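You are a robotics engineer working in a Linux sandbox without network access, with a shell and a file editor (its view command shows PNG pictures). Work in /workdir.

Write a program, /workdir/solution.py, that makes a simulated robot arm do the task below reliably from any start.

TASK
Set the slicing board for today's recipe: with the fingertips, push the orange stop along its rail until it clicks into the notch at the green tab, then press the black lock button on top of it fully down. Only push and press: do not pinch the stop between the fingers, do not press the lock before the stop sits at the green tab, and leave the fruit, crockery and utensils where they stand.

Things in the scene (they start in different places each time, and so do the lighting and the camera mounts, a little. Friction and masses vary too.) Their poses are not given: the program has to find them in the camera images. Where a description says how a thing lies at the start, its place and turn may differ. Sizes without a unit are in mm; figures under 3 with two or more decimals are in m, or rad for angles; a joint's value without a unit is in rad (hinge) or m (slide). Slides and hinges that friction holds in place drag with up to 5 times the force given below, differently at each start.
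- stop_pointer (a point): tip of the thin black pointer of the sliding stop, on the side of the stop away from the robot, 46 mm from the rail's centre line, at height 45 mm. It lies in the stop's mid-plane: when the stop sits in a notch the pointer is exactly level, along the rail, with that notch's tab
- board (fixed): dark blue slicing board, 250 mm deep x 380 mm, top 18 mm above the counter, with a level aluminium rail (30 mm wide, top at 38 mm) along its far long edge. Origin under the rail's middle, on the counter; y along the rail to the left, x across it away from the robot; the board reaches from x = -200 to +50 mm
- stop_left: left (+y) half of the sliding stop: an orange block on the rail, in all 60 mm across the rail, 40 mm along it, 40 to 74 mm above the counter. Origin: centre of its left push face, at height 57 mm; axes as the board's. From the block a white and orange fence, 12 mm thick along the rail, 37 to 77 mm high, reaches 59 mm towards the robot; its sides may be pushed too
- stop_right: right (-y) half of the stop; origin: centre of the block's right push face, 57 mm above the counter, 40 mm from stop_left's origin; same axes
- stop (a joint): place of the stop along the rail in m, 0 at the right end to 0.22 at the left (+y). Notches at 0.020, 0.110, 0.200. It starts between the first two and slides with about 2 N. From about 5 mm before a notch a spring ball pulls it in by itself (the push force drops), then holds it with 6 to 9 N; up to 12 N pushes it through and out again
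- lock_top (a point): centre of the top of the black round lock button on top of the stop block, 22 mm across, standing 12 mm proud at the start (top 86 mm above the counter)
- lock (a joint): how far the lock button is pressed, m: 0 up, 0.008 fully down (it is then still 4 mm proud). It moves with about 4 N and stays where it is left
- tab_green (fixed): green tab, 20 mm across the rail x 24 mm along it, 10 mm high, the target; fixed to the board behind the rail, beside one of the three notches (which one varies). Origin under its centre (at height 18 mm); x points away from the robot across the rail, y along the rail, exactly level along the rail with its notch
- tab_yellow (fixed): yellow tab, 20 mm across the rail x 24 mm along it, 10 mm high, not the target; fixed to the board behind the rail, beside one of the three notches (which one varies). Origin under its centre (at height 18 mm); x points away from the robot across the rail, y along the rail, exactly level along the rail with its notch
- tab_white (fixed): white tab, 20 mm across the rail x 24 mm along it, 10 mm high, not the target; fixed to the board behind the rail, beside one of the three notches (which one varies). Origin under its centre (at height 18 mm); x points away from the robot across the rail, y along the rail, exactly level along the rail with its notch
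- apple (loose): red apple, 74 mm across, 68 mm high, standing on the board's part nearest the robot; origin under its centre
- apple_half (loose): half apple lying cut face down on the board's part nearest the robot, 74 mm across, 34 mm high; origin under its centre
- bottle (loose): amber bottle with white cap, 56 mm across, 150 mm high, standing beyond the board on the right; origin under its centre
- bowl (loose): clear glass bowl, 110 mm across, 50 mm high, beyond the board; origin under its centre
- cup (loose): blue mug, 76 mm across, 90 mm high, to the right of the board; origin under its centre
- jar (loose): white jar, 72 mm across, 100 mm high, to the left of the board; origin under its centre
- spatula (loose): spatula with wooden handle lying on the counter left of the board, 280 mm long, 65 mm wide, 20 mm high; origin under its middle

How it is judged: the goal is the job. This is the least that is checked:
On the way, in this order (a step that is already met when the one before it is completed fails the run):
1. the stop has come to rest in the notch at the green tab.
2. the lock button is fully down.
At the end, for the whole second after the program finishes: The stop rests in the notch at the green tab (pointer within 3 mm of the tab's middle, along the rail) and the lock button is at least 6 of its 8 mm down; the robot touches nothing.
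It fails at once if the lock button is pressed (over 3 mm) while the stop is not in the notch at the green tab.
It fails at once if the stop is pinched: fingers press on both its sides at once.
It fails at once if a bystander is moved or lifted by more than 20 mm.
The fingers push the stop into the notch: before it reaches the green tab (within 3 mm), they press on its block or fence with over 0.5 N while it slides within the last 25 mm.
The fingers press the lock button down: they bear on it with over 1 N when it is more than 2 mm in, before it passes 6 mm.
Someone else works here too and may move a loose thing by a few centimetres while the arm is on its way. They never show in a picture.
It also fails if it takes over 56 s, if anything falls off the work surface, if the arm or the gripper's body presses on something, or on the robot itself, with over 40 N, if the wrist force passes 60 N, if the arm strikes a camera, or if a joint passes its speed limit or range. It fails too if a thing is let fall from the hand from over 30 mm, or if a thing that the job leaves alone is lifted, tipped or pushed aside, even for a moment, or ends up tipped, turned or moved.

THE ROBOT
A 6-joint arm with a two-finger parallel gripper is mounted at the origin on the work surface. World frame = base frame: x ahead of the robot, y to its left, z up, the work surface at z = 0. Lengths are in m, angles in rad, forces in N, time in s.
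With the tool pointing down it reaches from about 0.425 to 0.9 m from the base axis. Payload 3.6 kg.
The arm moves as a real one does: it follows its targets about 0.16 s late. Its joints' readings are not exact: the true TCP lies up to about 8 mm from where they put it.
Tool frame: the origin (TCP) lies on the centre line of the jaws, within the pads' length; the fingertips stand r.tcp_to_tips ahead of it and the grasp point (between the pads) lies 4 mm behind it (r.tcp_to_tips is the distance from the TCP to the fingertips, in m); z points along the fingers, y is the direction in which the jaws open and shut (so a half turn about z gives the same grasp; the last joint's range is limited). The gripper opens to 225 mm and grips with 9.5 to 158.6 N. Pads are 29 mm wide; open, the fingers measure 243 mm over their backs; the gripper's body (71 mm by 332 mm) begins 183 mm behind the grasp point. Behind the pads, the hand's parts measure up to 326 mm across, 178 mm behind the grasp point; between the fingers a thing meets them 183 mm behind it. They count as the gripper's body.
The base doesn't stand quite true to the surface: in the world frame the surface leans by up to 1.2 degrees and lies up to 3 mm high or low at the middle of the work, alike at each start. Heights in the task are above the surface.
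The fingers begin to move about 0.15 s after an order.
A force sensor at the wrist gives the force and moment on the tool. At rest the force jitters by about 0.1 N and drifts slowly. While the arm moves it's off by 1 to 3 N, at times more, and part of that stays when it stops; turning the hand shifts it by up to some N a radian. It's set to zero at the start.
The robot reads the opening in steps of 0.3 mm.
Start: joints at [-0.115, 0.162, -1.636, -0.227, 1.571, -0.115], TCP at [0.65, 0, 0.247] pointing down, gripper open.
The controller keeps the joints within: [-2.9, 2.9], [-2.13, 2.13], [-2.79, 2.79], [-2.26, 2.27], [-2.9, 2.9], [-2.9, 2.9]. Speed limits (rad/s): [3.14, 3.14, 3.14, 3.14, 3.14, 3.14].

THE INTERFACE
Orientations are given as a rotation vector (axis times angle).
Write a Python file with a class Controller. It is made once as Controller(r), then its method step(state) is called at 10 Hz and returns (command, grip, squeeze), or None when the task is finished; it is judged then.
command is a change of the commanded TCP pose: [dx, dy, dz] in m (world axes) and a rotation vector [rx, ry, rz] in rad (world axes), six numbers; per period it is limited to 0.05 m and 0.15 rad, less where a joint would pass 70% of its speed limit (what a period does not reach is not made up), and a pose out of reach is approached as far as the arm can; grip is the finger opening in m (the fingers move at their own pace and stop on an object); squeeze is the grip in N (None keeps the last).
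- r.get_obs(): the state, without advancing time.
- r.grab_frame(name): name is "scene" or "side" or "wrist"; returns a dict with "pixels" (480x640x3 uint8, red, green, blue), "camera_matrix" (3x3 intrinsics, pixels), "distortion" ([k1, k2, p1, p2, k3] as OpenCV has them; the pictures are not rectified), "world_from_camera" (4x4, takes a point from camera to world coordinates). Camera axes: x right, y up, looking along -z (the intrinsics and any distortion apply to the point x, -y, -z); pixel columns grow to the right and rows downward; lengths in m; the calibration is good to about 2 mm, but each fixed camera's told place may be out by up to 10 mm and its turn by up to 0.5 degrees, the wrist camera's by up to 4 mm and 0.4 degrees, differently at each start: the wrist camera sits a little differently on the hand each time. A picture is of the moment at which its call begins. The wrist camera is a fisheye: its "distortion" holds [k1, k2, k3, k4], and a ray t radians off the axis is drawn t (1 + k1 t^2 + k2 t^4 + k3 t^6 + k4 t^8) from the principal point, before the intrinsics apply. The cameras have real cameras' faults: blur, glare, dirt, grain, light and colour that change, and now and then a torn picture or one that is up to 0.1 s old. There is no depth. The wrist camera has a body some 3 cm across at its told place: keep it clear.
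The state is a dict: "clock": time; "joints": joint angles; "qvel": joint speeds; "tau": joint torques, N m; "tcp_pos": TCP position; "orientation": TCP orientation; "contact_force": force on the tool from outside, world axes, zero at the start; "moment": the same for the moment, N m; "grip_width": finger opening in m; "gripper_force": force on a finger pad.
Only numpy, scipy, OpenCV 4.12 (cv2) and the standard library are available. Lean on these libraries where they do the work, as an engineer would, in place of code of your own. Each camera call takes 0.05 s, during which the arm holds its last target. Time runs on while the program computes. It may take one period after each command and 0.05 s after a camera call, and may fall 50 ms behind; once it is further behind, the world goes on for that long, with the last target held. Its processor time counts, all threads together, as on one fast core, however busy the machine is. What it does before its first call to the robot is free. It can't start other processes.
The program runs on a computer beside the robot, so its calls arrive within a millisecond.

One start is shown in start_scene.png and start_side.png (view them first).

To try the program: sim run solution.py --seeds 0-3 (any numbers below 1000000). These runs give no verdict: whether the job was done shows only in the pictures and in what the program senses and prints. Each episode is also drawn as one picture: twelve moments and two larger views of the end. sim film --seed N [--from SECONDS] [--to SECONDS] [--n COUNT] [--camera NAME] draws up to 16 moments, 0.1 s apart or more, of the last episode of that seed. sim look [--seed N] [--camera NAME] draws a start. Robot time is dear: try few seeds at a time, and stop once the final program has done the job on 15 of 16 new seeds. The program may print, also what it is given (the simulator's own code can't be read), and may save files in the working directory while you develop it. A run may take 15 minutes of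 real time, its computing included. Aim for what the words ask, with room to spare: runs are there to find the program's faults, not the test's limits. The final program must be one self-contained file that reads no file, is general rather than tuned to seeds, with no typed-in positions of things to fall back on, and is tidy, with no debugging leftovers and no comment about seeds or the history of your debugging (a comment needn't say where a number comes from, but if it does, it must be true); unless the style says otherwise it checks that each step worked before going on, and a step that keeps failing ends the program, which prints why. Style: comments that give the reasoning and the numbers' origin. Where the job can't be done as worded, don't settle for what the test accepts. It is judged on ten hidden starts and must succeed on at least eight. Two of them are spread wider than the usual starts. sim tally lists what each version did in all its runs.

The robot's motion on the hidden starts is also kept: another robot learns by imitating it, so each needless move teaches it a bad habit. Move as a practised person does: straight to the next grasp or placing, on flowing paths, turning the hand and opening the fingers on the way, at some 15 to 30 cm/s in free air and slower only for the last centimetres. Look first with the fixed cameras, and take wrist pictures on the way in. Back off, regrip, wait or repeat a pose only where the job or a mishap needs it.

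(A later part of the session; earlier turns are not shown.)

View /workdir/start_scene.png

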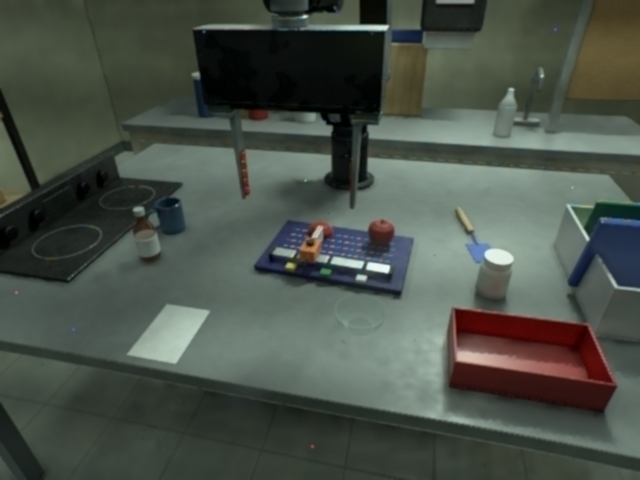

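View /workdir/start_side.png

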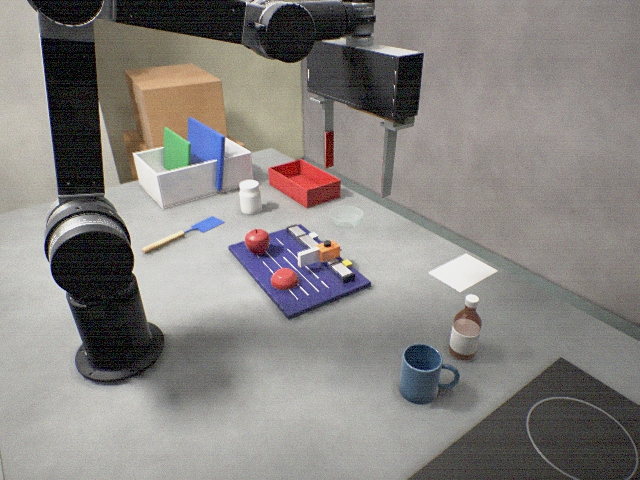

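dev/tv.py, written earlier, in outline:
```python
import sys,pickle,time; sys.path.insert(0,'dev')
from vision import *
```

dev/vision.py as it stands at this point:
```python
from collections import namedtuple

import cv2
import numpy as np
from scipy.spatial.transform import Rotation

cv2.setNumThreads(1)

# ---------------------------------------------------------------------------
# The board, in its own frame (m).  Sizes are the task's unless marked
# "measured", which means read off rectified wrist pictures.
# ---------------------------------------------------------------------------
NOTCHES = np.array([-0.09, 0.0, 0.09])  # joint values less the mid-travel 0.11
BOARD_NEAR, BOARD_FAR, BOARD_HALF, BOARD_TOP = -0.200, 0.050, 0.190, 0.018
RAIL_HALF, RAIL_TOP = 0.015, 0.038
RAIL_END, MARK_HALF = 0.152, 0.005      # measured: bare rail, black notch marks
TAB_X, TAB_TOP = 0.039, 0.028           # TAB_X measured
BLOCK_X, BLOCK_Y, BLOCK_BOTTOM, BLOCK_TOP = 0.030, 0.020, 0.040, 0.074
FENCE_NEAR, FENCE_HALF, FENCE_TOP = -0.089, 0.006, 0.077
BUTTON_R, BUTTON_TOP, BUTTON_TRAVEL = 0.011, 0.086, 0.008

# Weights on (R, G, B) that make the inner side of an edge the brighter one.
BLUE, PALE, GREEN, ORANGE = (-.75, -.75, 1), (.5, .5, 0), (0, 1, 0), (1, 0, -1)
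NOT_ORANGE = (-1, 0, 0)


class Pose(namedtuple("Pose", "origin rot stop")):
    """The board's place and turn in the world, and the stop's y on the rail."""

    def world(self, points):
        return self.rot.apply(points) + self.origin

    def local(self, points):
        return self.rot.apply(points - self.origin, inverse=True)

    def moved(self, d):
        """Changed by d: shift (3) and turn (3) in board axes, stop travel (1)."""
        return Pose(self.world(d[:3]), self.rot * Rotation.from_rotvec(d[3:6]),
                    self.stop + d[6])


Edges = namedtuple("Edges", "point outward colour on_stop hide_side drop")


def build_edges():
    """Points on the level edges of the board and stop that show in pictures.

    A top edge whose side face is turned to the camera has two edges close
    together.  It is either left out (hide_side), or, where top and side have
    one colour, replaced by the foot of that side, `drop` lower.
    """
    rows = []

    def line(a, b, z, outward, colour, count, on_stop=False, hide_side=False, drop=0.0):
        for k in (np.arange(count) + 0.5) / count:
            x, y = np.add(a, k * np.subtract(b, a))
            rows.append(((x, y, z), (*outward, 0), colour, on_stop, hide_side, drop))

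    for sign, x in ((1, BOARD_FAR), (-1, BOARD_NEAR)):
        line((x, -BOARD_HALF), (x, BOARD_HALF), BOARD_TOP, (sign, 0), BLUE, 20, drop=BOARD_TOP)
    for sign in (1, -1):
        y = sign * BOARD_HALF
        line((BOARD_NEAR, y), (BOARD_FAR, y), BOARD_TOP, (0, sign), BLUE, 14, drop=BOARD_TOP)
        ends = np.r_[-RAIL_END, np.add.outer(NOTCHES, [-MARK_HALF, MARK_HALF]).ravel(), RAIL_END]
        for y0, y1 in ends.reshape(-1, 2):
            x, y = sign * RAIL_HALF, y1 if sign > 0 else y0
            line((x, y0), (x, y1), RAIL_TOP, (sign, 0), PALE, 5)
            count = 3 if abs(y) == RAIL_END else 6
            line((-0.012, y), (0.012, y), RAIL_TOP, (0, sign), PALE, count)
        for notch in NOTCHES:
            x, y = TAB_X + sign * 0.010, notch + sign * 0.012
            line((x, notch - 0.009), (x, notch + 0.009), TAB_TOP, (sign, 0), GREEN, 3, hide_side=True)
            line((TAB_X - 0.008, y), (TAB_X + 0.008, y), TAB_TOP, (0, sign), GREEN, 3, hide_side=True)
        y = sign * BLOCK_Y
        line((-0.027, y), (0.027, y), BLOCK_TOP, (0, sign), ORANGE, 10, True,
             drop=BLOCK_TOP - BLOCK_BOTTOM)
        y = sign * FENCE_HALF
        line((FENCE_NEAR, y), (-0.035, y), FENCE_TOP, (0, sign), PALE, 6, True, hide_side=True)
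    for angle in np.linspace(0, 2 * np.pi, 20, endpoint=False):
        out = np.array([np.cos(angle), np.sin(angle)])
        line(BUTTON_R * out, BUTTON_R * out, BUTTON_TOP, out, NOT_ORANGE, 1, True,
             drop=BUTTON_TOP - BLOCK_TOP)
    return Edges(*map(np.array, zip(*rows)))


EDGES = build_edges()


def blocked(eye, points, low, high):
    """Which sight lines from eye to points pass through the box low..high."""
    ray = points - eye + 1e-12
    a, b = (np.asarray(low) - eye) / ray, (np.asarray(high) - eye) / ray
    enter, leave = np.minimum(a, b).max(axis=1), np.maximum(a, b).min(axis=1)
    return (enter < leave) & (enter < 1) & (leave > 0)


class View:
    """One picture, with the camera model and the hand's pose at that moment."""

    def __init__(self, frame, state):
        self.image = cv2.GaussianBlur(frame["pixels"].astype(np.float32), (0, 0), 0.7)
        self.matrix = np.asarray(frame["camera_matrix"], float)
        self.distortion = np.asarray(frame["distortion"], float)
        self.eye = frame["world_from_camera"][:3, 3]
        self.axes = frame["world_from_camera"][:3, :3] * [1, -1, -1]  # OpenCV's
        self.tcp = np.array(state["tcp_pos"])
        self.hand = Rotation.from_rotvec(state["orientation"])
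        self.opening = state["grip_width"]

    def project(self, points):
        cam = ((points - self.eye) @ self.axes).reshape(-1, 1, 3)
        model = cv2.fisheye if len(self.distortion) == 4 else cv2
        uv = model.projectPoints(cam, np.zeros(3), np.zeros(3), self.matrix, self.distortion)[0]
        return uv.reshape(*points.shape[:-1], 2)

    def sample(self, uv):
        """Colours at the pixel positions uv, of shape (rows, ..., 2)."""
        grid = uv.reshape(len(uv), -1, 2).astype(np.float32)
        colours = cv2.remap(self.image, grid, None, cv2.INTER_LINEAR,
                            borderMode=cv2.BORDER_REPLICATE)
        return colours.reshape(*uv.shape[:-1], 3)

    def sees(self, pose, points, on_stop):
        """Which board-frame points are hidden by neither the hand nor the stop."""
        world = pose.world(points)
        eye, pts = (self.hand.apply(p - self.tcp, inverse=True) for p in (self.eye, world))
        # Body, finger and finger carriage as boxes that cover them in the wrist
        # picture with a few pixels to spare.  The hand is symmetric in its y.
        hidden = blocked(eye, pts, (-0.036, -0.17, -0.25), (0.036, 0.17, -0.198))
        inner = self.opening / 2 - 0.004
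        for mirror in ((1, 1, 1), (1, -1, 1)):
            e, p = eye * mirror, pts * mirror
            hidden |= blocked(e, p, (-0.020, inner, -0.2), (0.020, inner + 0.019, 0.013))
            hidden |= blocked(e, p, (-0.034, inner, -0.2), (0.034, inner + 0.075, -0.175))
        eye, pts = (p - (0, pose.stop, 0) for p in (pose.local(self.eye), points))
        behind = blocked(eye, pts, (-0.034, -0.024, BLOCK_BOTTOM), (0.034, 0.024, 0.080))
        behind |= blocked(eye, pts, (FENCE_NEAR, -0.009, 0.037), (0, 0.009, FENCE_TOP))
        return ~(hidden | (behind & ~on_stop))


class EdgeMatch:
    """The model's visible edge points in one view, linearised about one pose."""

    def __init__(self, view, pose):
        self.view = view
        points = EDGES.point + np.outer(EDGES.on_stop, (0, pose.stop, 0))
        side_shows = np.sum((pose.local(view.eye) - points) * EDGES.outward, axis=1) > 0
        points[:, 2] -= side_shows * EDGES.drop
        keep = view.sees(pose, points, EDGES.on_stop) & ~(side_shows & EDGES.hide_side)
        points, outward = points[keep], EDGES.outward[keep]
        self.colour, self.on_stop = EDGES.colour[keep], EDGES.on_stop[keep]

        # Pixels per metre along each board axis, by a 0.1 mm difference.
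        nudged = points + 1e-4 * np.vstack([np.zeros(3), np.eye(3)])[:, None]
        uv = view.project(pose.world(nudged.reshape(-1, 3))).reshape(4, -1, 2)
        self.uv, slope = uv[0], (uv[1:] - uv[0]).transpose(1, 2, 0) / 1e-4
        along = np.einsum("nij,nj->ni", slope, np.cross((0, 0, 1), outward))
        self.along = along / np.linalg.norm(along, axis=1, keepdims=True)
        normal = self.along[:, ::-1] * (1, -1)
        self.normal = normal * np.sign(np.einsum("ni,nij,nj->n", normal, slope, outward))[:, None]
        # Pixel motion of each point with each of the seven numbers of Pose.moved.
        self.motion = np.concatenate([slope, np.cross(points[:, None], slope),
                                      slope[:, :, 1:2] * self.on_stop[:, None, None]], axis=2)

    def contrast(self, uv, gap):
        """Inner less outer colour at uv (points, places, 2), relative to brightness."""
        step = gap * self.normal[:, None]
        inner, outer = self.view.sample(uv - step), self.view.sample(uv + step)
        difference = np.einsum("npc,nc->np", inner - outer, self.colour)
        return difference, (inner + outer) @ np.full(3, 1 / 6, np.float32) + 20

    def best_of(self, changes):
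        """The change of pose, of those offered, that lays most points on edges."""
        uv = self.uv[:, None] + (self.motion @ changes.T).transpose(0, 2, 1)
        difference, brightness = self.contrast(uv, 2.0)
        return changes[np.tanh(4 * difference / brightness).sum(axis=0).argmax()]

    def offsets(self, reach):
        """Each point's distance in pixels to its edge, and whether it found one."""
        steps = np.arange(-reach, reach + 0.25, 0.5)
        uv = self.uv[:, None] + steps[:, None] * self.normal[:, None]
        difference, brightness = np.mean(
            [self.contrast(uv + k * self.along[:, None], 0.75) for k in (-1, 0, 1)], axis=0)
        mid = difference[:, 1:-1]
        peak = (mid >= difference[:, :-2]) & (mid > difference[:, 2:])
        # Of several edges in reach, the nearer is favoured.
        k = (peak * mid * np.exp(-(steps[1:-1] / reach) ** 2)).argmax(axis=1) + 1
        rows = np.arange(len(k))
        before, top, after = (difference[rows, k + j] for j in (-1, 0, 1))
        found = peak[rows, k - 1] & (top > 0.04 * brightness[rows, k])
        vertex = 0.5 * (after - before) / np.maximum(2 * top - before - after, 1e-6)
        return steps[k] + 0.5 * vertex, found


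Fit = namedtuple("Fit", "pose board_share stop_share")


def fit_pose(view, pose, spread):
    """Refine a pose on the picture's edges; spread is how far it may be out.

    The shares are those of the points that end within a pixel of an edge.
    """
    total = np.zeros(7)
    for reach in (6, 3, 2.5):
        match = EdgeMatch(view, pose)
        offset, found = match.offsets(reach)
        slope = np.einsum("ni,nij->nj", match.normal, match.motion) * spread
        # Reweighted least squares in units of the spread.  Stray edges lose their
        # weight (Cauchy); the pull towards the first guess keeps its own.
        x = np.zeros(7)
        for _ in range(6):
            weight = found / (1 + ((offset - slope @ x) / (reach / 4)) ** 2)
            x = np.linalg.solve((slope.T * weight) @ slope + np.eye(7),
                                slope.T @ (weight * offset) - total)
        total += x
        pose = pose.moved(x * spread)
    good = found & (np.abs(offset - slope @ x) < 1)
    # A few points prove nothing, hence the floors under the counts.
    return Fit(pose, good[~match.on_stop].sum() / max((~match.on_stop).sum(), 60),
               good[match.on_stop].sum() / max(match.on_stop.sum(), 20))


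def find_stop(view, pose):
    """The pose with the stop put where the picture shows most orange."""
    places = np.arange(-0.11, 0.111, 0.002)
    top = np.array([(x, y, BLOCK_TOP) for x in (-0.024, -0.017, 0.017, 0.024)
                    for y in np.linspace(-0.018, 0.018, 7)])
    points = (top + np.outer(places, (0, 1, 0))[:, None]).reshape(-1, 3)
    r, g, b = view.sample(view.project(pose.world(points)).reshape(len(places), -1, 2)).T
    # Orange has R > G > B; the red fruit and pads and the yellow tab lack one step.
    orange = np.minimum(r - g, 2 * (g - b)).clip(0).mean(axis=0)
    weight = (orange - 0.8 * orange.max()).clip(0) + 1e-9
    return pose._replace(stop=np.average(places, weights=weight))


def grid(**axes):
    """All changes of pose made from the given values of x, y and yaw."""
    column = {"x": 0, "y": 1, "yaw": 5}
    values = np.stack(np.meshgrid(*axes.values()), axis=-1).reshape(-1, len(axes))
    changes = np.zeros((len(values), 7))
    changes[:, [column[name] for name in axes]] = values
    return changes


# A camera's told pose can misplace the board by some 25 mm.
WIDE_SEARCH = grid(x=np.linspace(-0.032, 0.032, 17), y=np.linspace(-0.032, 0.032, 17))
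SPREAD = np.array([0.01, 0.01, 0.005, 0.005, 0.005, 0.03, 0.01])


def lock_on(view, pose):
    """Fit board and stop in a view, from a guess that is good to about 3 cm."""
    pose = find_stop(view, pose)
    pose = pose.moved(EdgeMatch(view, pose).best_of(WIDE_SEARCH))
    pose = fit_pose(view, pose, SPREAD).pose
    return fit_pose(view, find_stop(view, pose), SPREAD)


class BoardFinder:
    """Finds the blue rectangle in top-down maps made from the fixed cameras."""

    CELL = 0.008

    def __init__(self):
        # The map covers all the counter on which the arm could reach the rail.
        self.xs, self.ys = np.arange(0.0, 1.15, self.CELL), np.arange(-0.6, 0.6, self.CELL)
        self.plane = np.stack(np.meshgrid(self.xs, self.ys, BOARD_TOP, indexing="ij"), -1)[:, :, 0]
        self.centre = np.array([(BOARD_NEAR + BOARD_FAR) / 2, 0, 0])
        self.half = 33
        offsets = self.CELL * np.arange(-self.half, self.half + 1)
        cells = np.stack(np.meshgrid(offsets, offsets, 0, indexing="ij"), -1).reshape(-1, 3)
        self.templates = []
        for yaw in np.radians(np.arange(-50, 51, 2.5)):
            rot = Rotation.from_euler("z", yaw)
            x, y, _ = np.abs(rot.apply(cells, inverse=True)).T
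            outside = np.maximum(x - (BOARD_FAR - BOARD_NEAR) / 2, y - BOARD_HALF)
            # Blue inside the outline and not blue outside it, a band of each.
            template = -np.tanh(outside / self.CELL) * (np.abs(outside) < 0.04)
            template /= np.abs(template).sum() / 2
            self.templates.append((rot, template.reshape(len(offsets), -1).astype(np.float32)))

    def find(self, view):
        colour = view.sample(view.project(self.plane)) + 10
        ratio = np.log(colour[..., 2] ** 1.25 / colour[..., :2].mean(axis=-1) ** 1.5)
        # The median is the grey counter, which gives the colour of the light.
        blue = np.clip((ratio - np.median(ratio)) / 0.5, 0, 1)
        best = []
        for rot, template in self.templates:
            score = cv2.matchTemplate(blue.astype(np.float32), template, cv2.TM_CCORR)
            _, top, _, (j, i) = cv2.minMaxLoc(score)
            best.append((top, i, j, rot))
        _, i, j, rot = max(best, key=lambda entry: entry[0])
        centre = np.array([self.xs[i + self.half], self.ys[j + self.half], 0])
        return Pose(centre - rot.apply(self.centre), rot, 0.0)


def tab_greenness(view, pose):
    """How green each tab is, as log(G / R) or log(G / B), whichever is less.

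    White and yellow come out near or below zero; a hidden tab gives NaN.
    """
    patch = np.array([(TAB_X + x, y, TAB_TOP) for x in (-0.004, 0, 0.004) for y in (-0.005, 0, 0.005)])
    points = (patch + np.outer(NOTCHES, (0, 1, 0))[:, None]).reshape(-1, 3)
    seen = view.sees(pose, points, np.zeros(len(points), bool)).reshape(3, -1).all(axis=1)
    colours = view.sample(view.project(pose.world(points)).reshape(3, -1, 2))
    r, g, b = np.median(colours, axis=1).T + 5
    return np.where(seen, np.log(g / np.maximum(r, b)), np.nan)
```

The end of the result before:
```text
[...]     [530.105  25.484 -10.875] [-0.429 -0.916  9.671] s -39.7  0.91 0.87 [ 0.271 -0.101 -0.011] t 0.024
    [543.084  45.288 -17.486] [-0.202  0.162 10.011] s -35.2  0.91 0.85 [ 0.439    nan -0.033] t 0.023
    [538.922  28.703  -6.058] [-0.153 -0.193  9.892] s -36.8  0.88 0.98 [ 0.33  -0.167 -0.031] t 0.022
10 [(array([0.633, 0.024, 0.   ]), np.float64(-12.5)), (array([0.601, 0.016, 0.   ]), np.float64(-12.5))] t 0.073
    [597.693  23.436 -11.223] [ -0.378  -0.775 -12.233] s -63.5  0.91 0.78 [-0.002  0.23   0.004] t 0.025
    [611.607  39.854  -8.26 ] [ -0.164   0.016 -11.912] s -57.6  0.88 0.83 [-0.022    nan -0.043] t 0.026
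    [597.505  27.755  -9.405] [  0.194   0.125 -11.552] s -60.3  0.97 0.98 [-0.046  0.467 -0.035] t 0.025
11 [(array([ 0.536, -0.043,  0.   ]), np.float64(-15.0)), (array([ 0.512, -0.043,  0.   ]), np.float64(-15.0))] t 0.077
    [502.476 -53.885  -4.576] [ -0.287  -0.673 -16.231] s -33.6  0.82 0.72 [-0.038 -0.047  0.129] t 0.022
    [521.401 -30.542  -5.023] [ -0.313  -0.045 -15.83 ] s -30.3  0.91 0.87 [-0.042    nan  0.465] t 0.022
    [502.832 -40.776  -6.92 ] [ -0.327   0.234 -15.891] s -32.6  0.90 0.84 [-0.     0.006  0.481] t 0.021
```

```bash
cd /workdir; sed -i 's/self.xs, self.ys, BOARD_TOP, indexing/self.xs, self.ys, BOARD_TOP \/ 2, indexing/; s/^from scipy.spatial.transform import Rotation/from scipy.interpolate import BSpline\nfrom scipy.spatial.transform import Rotation/' dev/vision.py
cat > dev/control.py <<'E'


# ---------------------------------------------------------------------------
# Motion
# ---------------------------------------------------------------------------
PERIOD, PICTURE_TIME, ARM_LAG = 0.1, 0.05, 0.16
FINGER = 0.009          # a finger's thickness: (243 - 225) / 2 mm
FINGER_SPEED = 0.135    # measured rate at which the opening shrinks
SQUEEZE = 30.0
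PUSH_HEIGHT = 0.052
PUSH_GAP = 0.016
CLEAR_HEIGHT = 0.102
FREE_SPEED, PUSH_SPEED, TOUCH_SPEED, ACCELERATION = 0.25, 0.10, 0.04, 0.6
TRIES = 3


class Failure(Exception):
    """A step cannot be made to work; the text says why."""


def rounded(corners):
    """Points along a smooth path that cuts the corners of a polyline."""
    knots = np.r_[0, 0, np.linspace(0, 1, len(corners) - 1), 1, 1]
    return BSpline(knots, np.array(corners), 2)(np.linspace(0, 1, 121))


class Controller:
    def __init__(self, r):
        self.finder = BoardFinder()
        self.r = r
        self.job = self.run()
        self.state = None
        self.pose = None
        self.fits = []
        self.green_votes = []
        self.speed = 0.0

    def step(self, state):
        self.state = state
        try:
            command = next(self.job, None)
        except Failure as failure:
            print("Gave up:", failure)
            return None
        return None if command is None else (command, 0.0, SQUEEZE)

    def picture(self, camera):
        state = self.r.get_obs()
        return View(self.r.grab_frame(camera), state)

    def survey(self):
        for _ in range(TRIES):
            poses = []
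            for camera in ("scene", "side"):
                view = self.picture(camera)
                fit = lock_on(view, self.finder.find(view))
                if fit.board_share > 0.65:
                    poses.append(fit.pose)
                    self.green_votes.append(tab_greenness(view, fit.pose))
            if poses:
                origin = np.mean([p.origin for p in poses], axis=0)
                rot = Rotation.concatenate([p.rot for p in poses]).mean()
                self.pose = Pose(origin, rot, np.mean([p.stop for p in poses]))
                return
        raise Failure("the fixed cameras do not show the board")

    def watch(self, stop=None):
        view = self.picture("wrist")
        guess = self.pose if stop is None else self.pose._replace(stop=stop)
        fit = fit_pose(view, guess, SPREAD) if self.fits else lock_on(view, guess)
        self.last = (view, fit)
        if fit.board_share < 0.65 or fit.stop_share < 0.6:
            return None
        self.fits.append(fit.pose)
        self.green_votes.append(tab_greenness(view, fit.pose))
        recent = self.fits[-5:]
        self.pose = Pose(np.median([p.origin for p in recent], axis=0),
                         Rotation.from_rotvec(np.median([p.rot.as_rotvec() for p in recent], axis=0)),
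                         fit.pose.stop)
        return fit.pose.stop

    def green_notch(self):
        votes = np.ma.median(np.ma.masked_invalid(self.green_votes), axis=0).filled(0)
        second, best = np.sort(votes)[1:]
        return NOTCHES[votes.argmax()] if best > 0.08 and best - second > 0.06 else None

    def over_rail(self, y, height):
        return self.pose.world(np.array([0, y, height + self.r.tcp_to_tips]))

    def command(self, target, turn=np.zeros(3)):
        shift, self.target = target - self.target, target
        self.aim = Rotation.from_rotvec(turn) * self.aim
        return np.r_[shift, turn]

    def glide(self, corners, end_speed, look=False, limit=None):
        start, index = self.target, 0.0
        while index < 120:
            dt = PERIOD
            if look:
                self.watch()
                dt += PICTURE_TIME
            path = rounded([start, *corners()])
            length = np.r_[0, np.cumsum(np.linalg.norm(np.diff(path, axis=0), axis=1))]
            steps = np.arange(len(path))
            done = np.interp(index, steps, length)
            left = length[-1] - done
            brake = np.sqrt(end_speed ** 2 + (ACCELERATION * dt / 2) ** 2 + ACCELERATION * left) - ACCELERATION * dt / 2
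            self.speed = min(FREE_SPEED, self.speed + ACCELERATION * dt, max(brake, end_speed, 0.02))
            if limit:
                self.speed = min(self.speed, limit(length[60] - done))
            ahead = self.speed * dt
            index = np.interp(done + ahead, length, steps)
            yaw = Rotation.from_euler("z", self.pose.rot.as_rotvec()[2])
            turn = (yaw * Rotation.from_rotvec([np.pi, 0, 0]) * self.aim.inv()).as_rotvec()
            turn *= min(1, ahead / max(length[60] - done, 1e-6)) if index < 75 else 0
            turn *= min(1, 0.14 / max(np.linalg.norm(turn), 1e-9))
            yield self.command(np.array([np.interp(index, steps, c) for c in path.T]), turn)

    def run(self):
        self.target = np.array(self.state["tcp_pos"])
        self.aim = Rotation.from_rotvec(self.state["orientation"])
        self.phase = "look"
        yield np.zeros(6)
        self.survey()
        self.watch()
        notch = self.green_notch()
        way = np.sign(notch - self.pose.stop)
        self.phase = "approach"
        def corners():
            touch = self.pose.stop - way * (BLOCK_Y + FINGER)
            beside = touch - way * PUSH_GAP
            return [self.over_rail(beside, 2 * CLEAR_HEIGHT - PUSH_HEIGHT), self.over_rail(beside, PUSH_HEIGHT), self.over_rail(touch - way * 0.006, PUSH_HEIGHT)]
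        def limit(distance):
            wait = (self.state["grip_width"] - 0.012) / FINGER_SPEED - ARM_LAG - PICTURE_TIME
            return max(distance, 0) / wait if wait > 0.15 else FREE_SPEED
        yield from self.glide(corners, TOUCH_SPEED, True, limit)
        self.phase = "push"
        dt = PERIOD + PICTURE_TIME
        for _ in range(80):
            hand = self.pose.local(self.state["tcp_pos"])[1]
            guess = way * max(way * self.pose.stop, way * hand + BLOCK_Y + FINGER)
            seen = self.watch(guess)
            stop = guess if seen is None else seen
            aim = self.pose.local(self.target)[1]
            left = way * (notch - stop)
            if left < 0.0015:
                break
            unsent = left - way * (aim - hand)
            self.speed = min(PUSH_SPEED, self.speed + 0.15 * dt, max(0.008, 2.5 * unsent))
            yield self.command(self.over_rail(aim + way * self.speed * dt, PUSH_HEIGHT))
        self.phase = "over"
        aim = self.pose.local(self.target)[1]
        self.speed = 0
        yield from self.glide(lambda: [self.over_rail(aim - way * 0.010, PUSH_HEIGHT + 0.008), self.over_rail(aim - way * 0.006, CLEAR_HEIGHT + 0.004), self.over_rail(notch, CLEAR_HEIGHT + 0.004), self.over_rail(notch, BUTTON_TOP + 0.006)], 0.02, True)
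        self.phase = "press"
        base = self.state["contact_force"][2]
        for _ in range(60):
            f = self.state["contact_force"][2] - base
            if f > 24:
                break
            yield self.command(self.target - (0, 0, 0.001 if f < 12 else 0.0004))
        self.phase = "hold"
        for _ in range(3):
            yield np.zeros(6)
        self.phase = "leave"
        self.speed = 0
        yield from self.glide(lambda: [self.over_rail(notch, 0.11), self.over_rail(notch, 0.14)], 0.0, True)
        yield np.zeros(6)
E
cat > dev/log.py <<'E'


import pickle, glob, time
_C = Controller
class Controller(_C):
    def __init__(s, r):
        s.frames=[]; s.log=[]
        class W:
            tcp_to_tips=r.tcp_to_tips
            get_obs=staticmethod(r.get_obs)
            def grab_frame(w,n):
                st=r.get_obs(); f=r.grab_frame(n); f=dict(f); f['name']=n; f['state']=st; s.frames.append(f); return f
        super().__init__(W())
    def step(s, st):
        s.last=None
        out=super().step(st)
        L=dict(st=st,phase=getattr(s,'phase',''),target=s.target.copy(),cmd=None if out is None else out[0])
        if s.pose is not None: L['pose']=(s.pose.origin,s.pose.rot.as_rotvec(),s.pose.stop)
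        if s.last is not None:
            F=s.last[1]; L['fit']=(F.pose.origin,F.pose.rot.as_rotvec(),F.pose.stop,F.board_share,F.stop_share); L['frame']=len(s.frames)-1
        s.log.append(L)
        if out is None:
            n=len(glob.glob('/workdir/data/run*.pkl'))
            pickle.dump((s.log,s.frames),open(f'/workdir/data/run{n}.pkl','wb')); print('saved run',n)
        return out
E
cat > dev/tl.py <<'E'
import sys,pickle; sys.path.insert(0,'dev')
from vision import *
np.set_printoptions(precision=1,suppress=True,linewidth=200,floatmode='fixed')
log,fr=pickle.load(open(f'data/run{sys.argv[1]}.pkl','rb'))
o,r,s=[L for L in log if L['phase']=='push'][-1]['pose']; P=Pose(o,Rotation.from_rotvec(r),s)
f=lambda v:' '.join('%6.1f'%x for x in v)
for L in log:
    if len(sys.argv)>2 and L['phase'] not in sys.argv[2:]: continue
    st=L['st']; t='%5.2f %-8s'%(st['clock'],L['phase'])+'tip'+f(P.local(st['tcp_pos'])*1000-[0,0,8])+' tgt'+f(P.local(L['target'])*1000-[0,0,8])+' F'+f(P.rot.inv().apply(st['contact_force']))+' w%5.1f'%(st['grip_width']*1000)
    if 'fit' in L: o,r,s,a,b=L['fit']; t+=' |'+f(P.local(o)*1000)+f(np.degrees(r))+' s%6.1f %.2f %.2f #%d'%(s*1000,a,b,L['frame'])
    print(t)
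E
cat dev/vision.py dev/control.py dev/log.py > dev/t.py; sim run dev/t.py --seeds 1; python3 dev/tl.py 0
```

```text
seed 1: ran (9.15 s)
  peaks (forces smoothed over 0.04 s; joint_speed as a share of its limit): {'wrist_N': 48.42, 'joint_speed': 0.22}
  printed:
    saved run 0
seed 1 drawn, picture: /workdir/pics/film_13_1.png
1 run
 0.00 look    tip  98.6 -178.8  247.5 tgt  98.6 -178.8  247.5 F   0.0    0.0    0.0 w224.8
 0.10 approachtip  98.6 -178.8  247.5 tgt  92.4 -168.3  241.7 F   0.2   -0.1    0.3 w224.8 |   1.1    2.9    2.7  -0.1    0.0   15.8 s -57.0 0.88 0.87 #3
 0.40 approachtip  98.5 -178.7  247.3 tgt  80.1 -147.4  229.8 F   2.4   -2.9    4.5 w197.1 |   1.0    2.9    2.3  -0.0    0.0   15.8 s -56.9 0.87 0.87 #4
 0.55 approachtip  92.9 -170.4  241.3 tgt  66.0 -123.6  215.6 F   2.2   -2.6    2.4 w176.7 |   0.8    2.6    2.0  -0.0    0.1   15.9 s -56.9 0.89 0.89 #5
 0.70 approachtip  82.0 -151.5  231.0 tgt  52.1 -100.1  200.6 F   1.6   -2.4    0.9 w156.4 |  -2.3    5.5    0.5  -0.1    0.2   16.4 s -56.9 0.88 0.85 #6
 0.85 approachtip  68.5 -128.5  217.4 tgt  38.6  -77.2  184.8 F   0.6   -1.9    1.1 w136.1 |   0.9    1.5    2.2  -0.1    0.2   16.0 s -57.1 0.82 0.78 #7
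 1.00 approachtip  54.7 -105.0  202.7 tgt  25.6  -55.0  167.5 F   0.9   -1.8    2.0 w116.1 |  -2.7    5.7   -1.6  -0.0    0.2   16.4 s -57.2 0.85 0.80 #8
 1.15 approachtip  41.2  -82.0  186.9 tgt  13.2  -34.1  147.7 F   0.1   -1.6    0.7 w 95.8 |   0.8    1.1    1.3   0.1    0.3   16.0 s -57.0 0.90 0.74 #9
 1.30 approachtip  28.2  -59.7  169.8 tgt  -0.1  -14.1  123.9 F   0.4   -1.2    2.7 w 75.5 |  -2.3    4.9   -2.3   0.0    0.5   16.2 s -57.1 0.91 0.91 #10
 1.45 approachtip  15.7  -38.6  150.2 tgt  -0.6  -11.2   99.1 F   1.9   -0.9    2.0 w 55.2 |   0.4    0.4    0.7  -0.0    0.5   15.9 s -57.4 0.95 1.00 #11
 1.60 approachtip   3.6  -19.6  128.5 tgt  -0.3  -12.3   77.9 F  -3.0    3.6    1.4 w 34.9 |   0.3   -0.1    0.2  -0.0    0.5   16.0 s -57.3 0.93 0.91 #12
 1.75 approachtip   1.5  -13.6  107.0 tgt  -0.3  -15.3   63.1 F  -0.9    1.7    1.1 w 14.6 |   0.3   -0.4    0.0  -0.0    0.7   15.9 s -57.6 0.96 0.93 #13
 1.90 approachtip   1.2  -13.2   85.6 tgt  -0.3  -19.4   54.0 F   0.2    0.3    0.7 w  0.9 |   0.2   -0.6   -0.2  -0.0    0.7   15.9 s -57.7 0.88 0.82 #14
 2.05 approachtip   1.3  -13.7   69.7 tgt  -0.2  -23.2   51.9 F   0.0    1.2    0.1 w  0.6 |   0.2   -0.7   -0.1  -0.0    0.7   15.9 s -57.6 0.87 0.82 #15
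 2.20 push    tip   1.2  -17.3   59.4 tgt  -0.2  -32.6   51.7 F   0.5    0.7   -0.9 w  0.6 |   0.1   -0.6   -0.3  -0.1    0.8   15.9 s -57.9 0.83 0.91 #16
 2.35 push    tip   0.7  -22.2   54.6 tgt  -0.3  -40.7   51.7 F   0.4    1.8   -0.1 w  0.6 |   0.2   -0.4   -0.1  -0.2    0.9   15.9 s -57.9 0.86 0.83 #17
 2.50 push    tip   0.4  -30.9   53.1 tgt  -0.1  -49.2   51.7 F  -0.5    0.3    2.1 w  0.6 |   0.4   -0.5    0.3  -0.1    0.9   15.9 s -57.5 0.82 0.81 #18
 2.65 push    tip  -0.1  -39.2   52.4 tgt  -0.1  -54.2   51.7 F   3.1    5.6    4.5 w  0.6 |   0.2   -0.2    0.1  -0.2    0.9   15.9 s -66.5 0.93 0.82 #19
 2.80 push    tip  -1.2  -47.2   51.4 tgt  -0.0  -57.3   51.9 F   3.0    4.5    4.0 w  0.6 |   0.1   -0.1    0.0  -0.2    1.0   15.9 s -74.6 0.92 0.82 #20
 2.95 push    tip  -2.0  -52.6   50.7 tgt   0.1  -59.1   51.9 F   2.9    4.2    3.3 w  0.6 |   0.1   -0.0    0.0  -0.3    1.0   15.9 s -80.2 0.92 0.82 #21
 3.10 push    tip  -2.0  -56.2   50.6 tgt   0.1  -60.5   52.0 F  -4.2    4.2   -0.4 w  0.6 |  -0.0   -0.0   -0.0  -0.3    1.0   16.0 s -83.2 0.91 0.82 #22
 3.25 push    tip  -0.9  -58.6   51.4 tgt   0.0  -61.7   52.0 F  -1.8    3.8   -2.2 w  0.6 |  -0.0    0.0   -0.0  -0.3    1.1   16.0 s -86.2 0.90 0.82 #23
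 3.40 push    tip   0.6  -60.5   52.6 tgt  -0.0  -62.9   52.0 F  -0.7    2.0   -0.1 w  0.6 |  -0.0    0.0   -0.0  -0.3    1.1   16.0 s -88.2 0.90 0.82 #24
 3.55 over    tip   0.7  -61.8   52.8 tgt   0.0  -56.0   63.3 F   0.2    1.4   -0.6 w  0.6 |  -0.1    0.1    0.1  -0.4    1.1   16.0 s -90.1 0.89 0.81 #26
 3.75 over    tip   0.3  -62.9   52.7 tgt   0.1  -55.8   89.6 F   1.3   -0.4    0.7 w  0.6 |  -0.0    0.1    0.1  -0.4    1.1   16.0 s -90.9 0.89 0.82 #27
 3.90 over    tip  -1.4  -59.3   59.9 tgt   0.2  -67.5  105.3 F  -0.3    1.0   -3.9 w  0.6 |  -0.1    0.9    3.0  -0.4    1.2   15.9 s -90.9 0.92 0.83 #28
 4.05 over    tip  -0.1  -58.5   82.7 tgt   0.2  -82.1  104.8 F   0.7    2.0    0.9 w  0.6 |   0.1    0.3    4.1  -0.4    1.2   16.0 s -91.0 0.95 0.86 #29
 4.20 over    tip   0.5  -65.7   99.5 tgt   0.3  -88.5   98.3 F   0.3    2.0    2.8 w  0.6 |  -0.2    0.7   -0.2  -0.4    1.2   16.0 s -90.8 0.94 0.91 #30
 4.35 over    tip   0.2  -78.7  103.1 tgt   0.3  -89.2   93.6 F   1.1   -0.4    2.4 w  0.6 |  -0.1    0.6    0.3  -0.4    1.2   16.0 s -90.5 0.94 0.80 #31
 4.50 over    tip   2.2  -87.3  103.2 tgt   0.2  -89.2   92.5 F   0.0   -0.3    1.2 w  0.6 |  -0.1    0.7    0.4  -0.4    1.2   16.0 s -90.5 0.93 0.60 #32
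 4.65 press   tip   3.1  -89.8   98.9 tgt   0.3  -89.2   91.5 F   0.4   -0.5    0.1 w  0.6
 4.75 press   tip   2.0  -89.7   95.8 tgt   0.3  -89.2   90.5 F   0.5    0.3    0.2 w  0.6
 4.85 press   tip   1.4  -89.5   93.8 tgt   0.3  -89.2   89.5 F   0.5    0.1    0.3 w  0.6
 4.95 press   tip   1.0  -89.4   92.2 tgt   0.3  -89.2   88.5 F   0.1   -0.1    0.3 w  0.6
 5.05 press   tip   0.8  -89.4   90.8 tgt   0.3  -89.2   87.5 F   0.1    0.2    0.3 w  0.6
 5.15 press   tip   0.7  -89.3   89.7 tgt   0.3  -89.2   86.5 F   0.3    0.1    0.6 w  0.6
 5.25 press   tip   0.8  -89.5   88.9 tgt   0.4  -89.2   85.5 F  -8.6   -1.1   11.7 w  0.6
 5.35 press   tip   0.8  -89.4   88.0 tgt   0.4  -89.2   85.1 F  -9.1   -1.4   12.2 w  0.6
 5.45 press   tip   0.9  -89.5   87.0 tgt   0.4  -89.2   84.7 F  -9.0   -1.8   12.0 w  0.6
 5.55 press   tip   0.9  -89.5   86.4 tgt   0.4  -89.2   84.3 F  -8.6   -0.7   12.2 w  0.6
 5.65 press   tip   0.9  -89.5   85.9 tgt   0.4  -89.2   83.3 F  -8.8   -0.8   11.9 w  0.6
 5.75 press   tip   0.9  -89.5   85.5 tgt   0.4  -89.2   82.9 F  -8.8   -0.7   12.2 w  0.6
 5.85 press   tip   0.9  -89.5   84.8 tgt   0.4  -89.2   82.5 F  -8.8   -1.1   12.0 w  0.6
 5.95 press   tip   0.9  -89.5   84.2 tgt   0.4  -89.2   81.5 F  -9.0   -1.1   11.9 w  0.6
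 6.05 press   tip   0.9  -89.5   83.7 tgt   0.4  -89.2   81.1 F  -9.0   -1.4   12.3 w  0.6
 6.15 press   tip   0.9  -89.5   83.0 tgt   0.5  -89.2   80.7 F  -8.9   -1.6   12.0 w  0.6
 6.25 press   tip   0.9  -89.5   82.4 tgt   0.5  -89.2   80.3 F  -9.0   -1.6   12.2 w  0.6
 6.35 press   tip   1.0  -89.5   81.9 tgt   0.5  -89.2   79.3 F  -9.2   -2.0   11.8 w  0.6
 6.45 press   tip   1.0  -89.5   81.5 tgt   0.5  -89.2   78.9 F  -8.8   -0.9   12.1 w  0.6
 6.55 hold    tip   1.1  -89.6   81.0 tgt   0.5  -89.2   78.9 F -18.1    1.2   26.5 w  0.6
 6.65 hold    tip   1.2  -90.0   80.9 tgt   0.5  -89.2   78.9 F -26.0    2.7   36.7 w  0.6
 6.75 hold    tip   1.2  -90.0   80.9 tgt   0.5  -89.2   78.9 F -27.9    3.0   39.1 w  0.6
 6.85 leave   tip   1.2  -90.0   80.9 tgt   0.5  -89.2   92.4 F -27.8    3.7   39.3 w  0.6 |  -0.0    0.5    0.3  -0.4    1.3   16.0 s -91.1 0.93 0.70 #33
 7.00 leave   tip   1.2  -90.0   80.9 tgt   0.5  -89.2  112.0 F -26.5    3.4   39.7 w  0.6 |  -0.1    0.5    0.3  -0.4    1.3   16.0 s -91.1 0.93 0.70 #34
 7.15 leave   tip  -3.4  -88.4   84.7 tgt   0.5  -89.2  126.0 F  -0.2    1.0   -3.4 w  0.6 |   0.0    0.6    0.3  -0.4    1.3   16.0 s -91.3 0.93 0.65 #35
 7.30 leave   tip  -2.6  -88.8  102.3 tgt   0.6  -89.2  134.7 F   0.2   -0.5   -0.1 w  0.6 |  -0.1    0.7    0.3  -0.4    1.3   16.0 s -91.1 0.94 0.70 #36
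 7.45 leave   tip  -2.3  -89.1  117.1 tgt   0.6  -89.2  139.1 F   0.5    0.1    0.3 w  0.6 |  -0.1    0.8    0.3  -0.4    1.2   16.0 s -90.9 0.93 0.90 #37
 7.60 leave   tip  -0.9  -89.7  129.7 tgt   0.5  -89.1  140.4 F   0.5    0.1    0.9 w  0.6 |  -0.2    1.0    0.2  -0.4    1.2   16.0 s -91.0 0.95 0.95 #38
 7.75 leave   tip   0.1  -90.0  137.0 tgt   0.5  -89.1  140.4 F   0.1   -0.4    1.3 w  0.6
 7.85 leave   tip   0.3  -90.1  139.3 tgt   0.5  -89.1  140.4 F   0.0    0.4    0.6 w  0.6
```

View /workdir/pics/film_13_1.png

```bash
cd /workdir; cat > dev/tf.py <<'E'
import sys,pickle; sys.path.insert(0,'dev')
from tv import *
log,fr=pickle.load(open(f'data/run{sys.argv[1]}.pkl','rb'))
ims=[]
for k in map(int,sys.argv[2:]):
    L=[L for L in log if L.get('frame')==k][0]; o,r,s,a,b=L['fit']
    ims.append(draw(View(fr[k],fr[k]['state']),Pose(o,Rotation.from_rotvec(r),s),3,260,170))
cv2.imwrite('dev/a.png',np.vstack([np.hstack(ims[i:i+2]) for i in range(0,len(ims),2)])[...,::-1])
E
python3 dev/tf.py 0 12 17 22 27 33 38
```

View /workdir/dev/a.png

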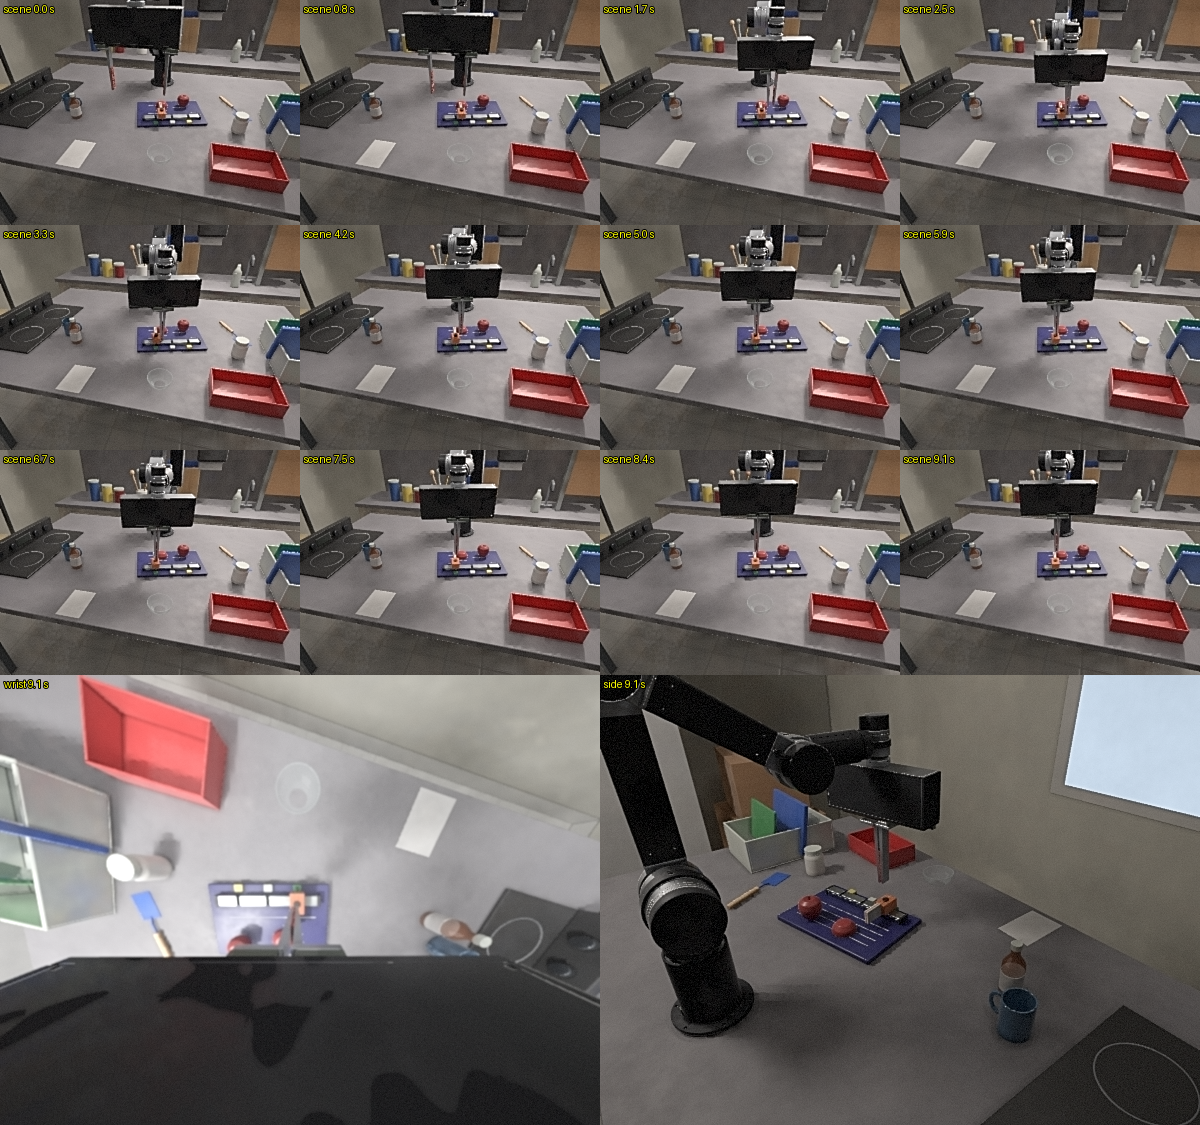

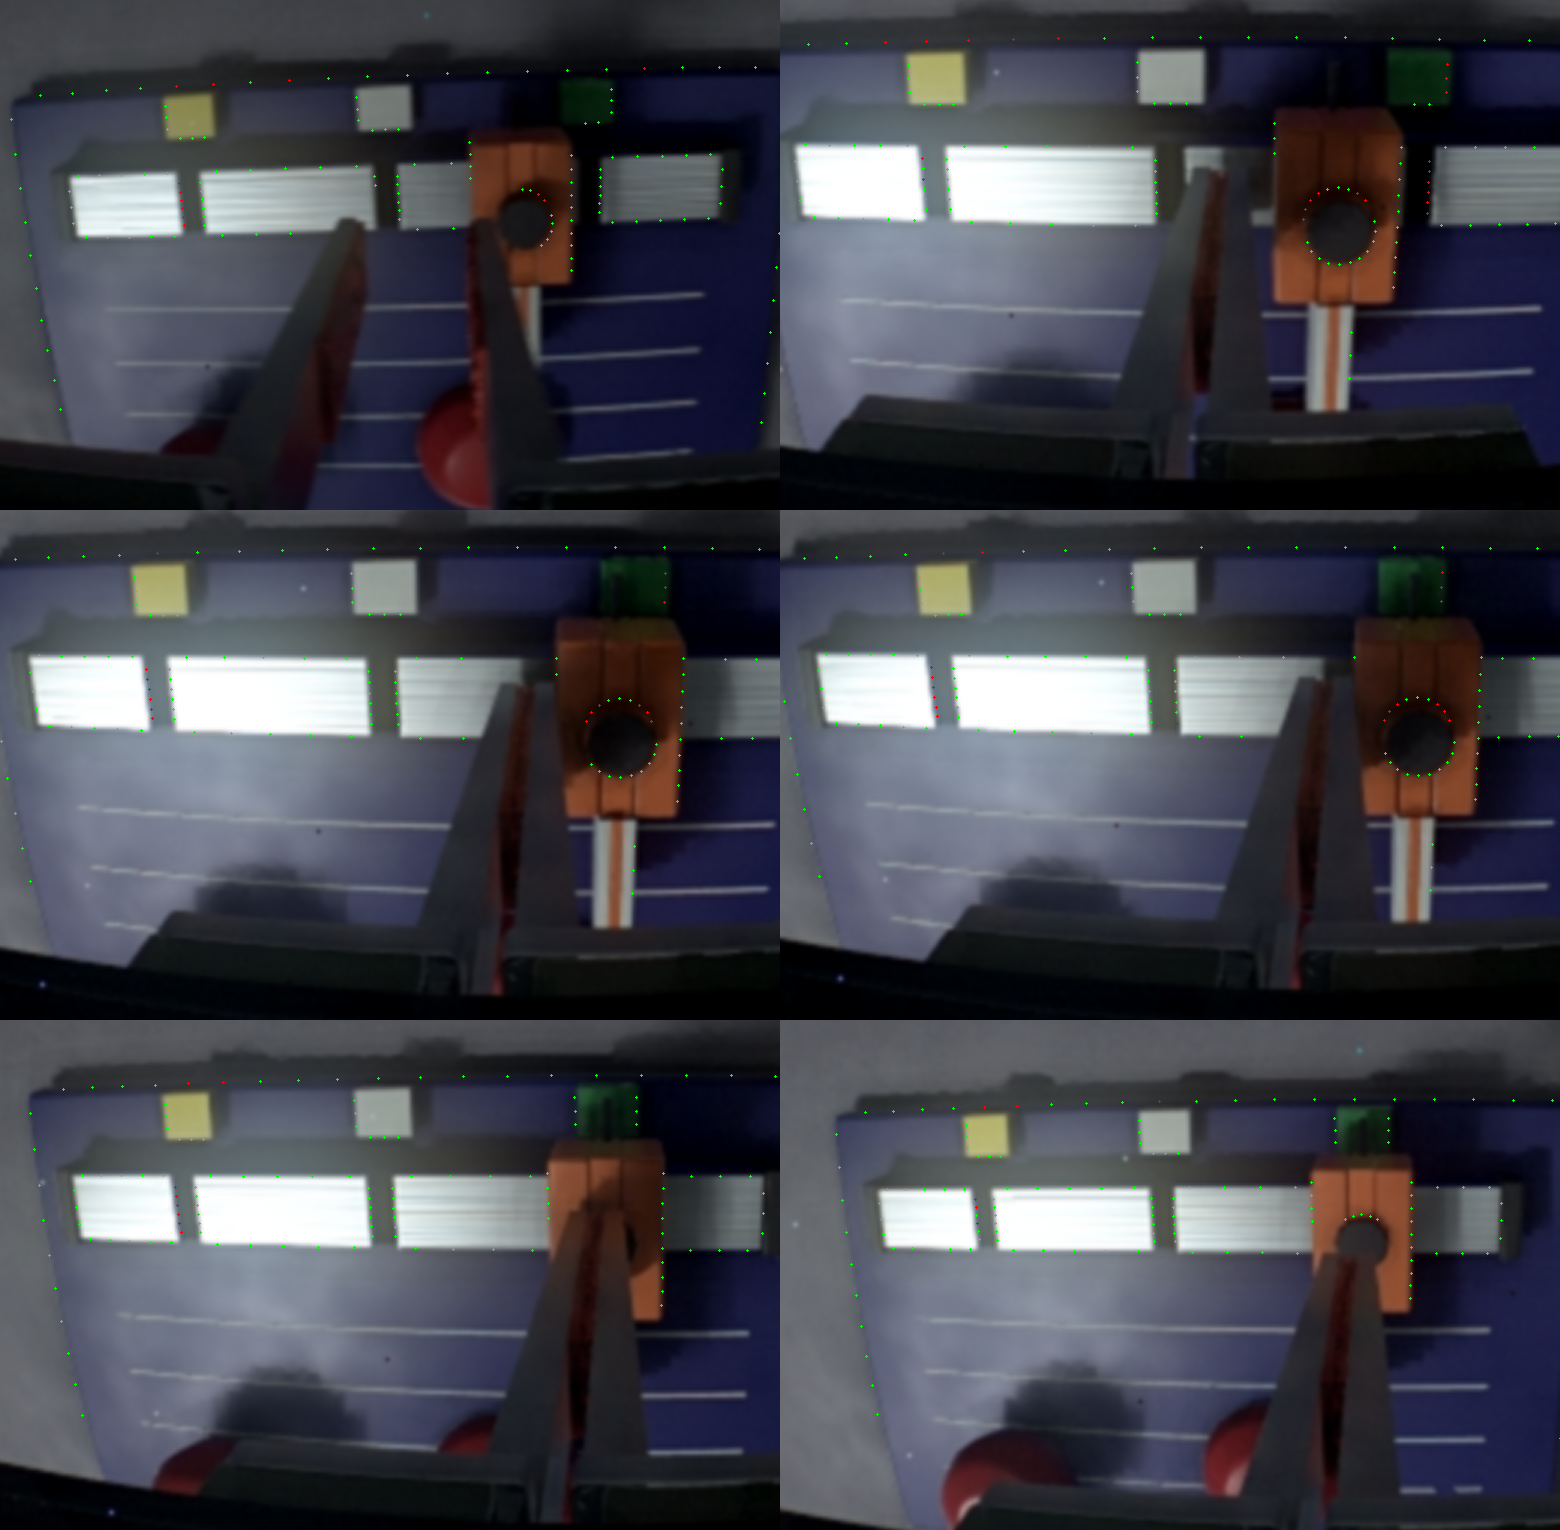

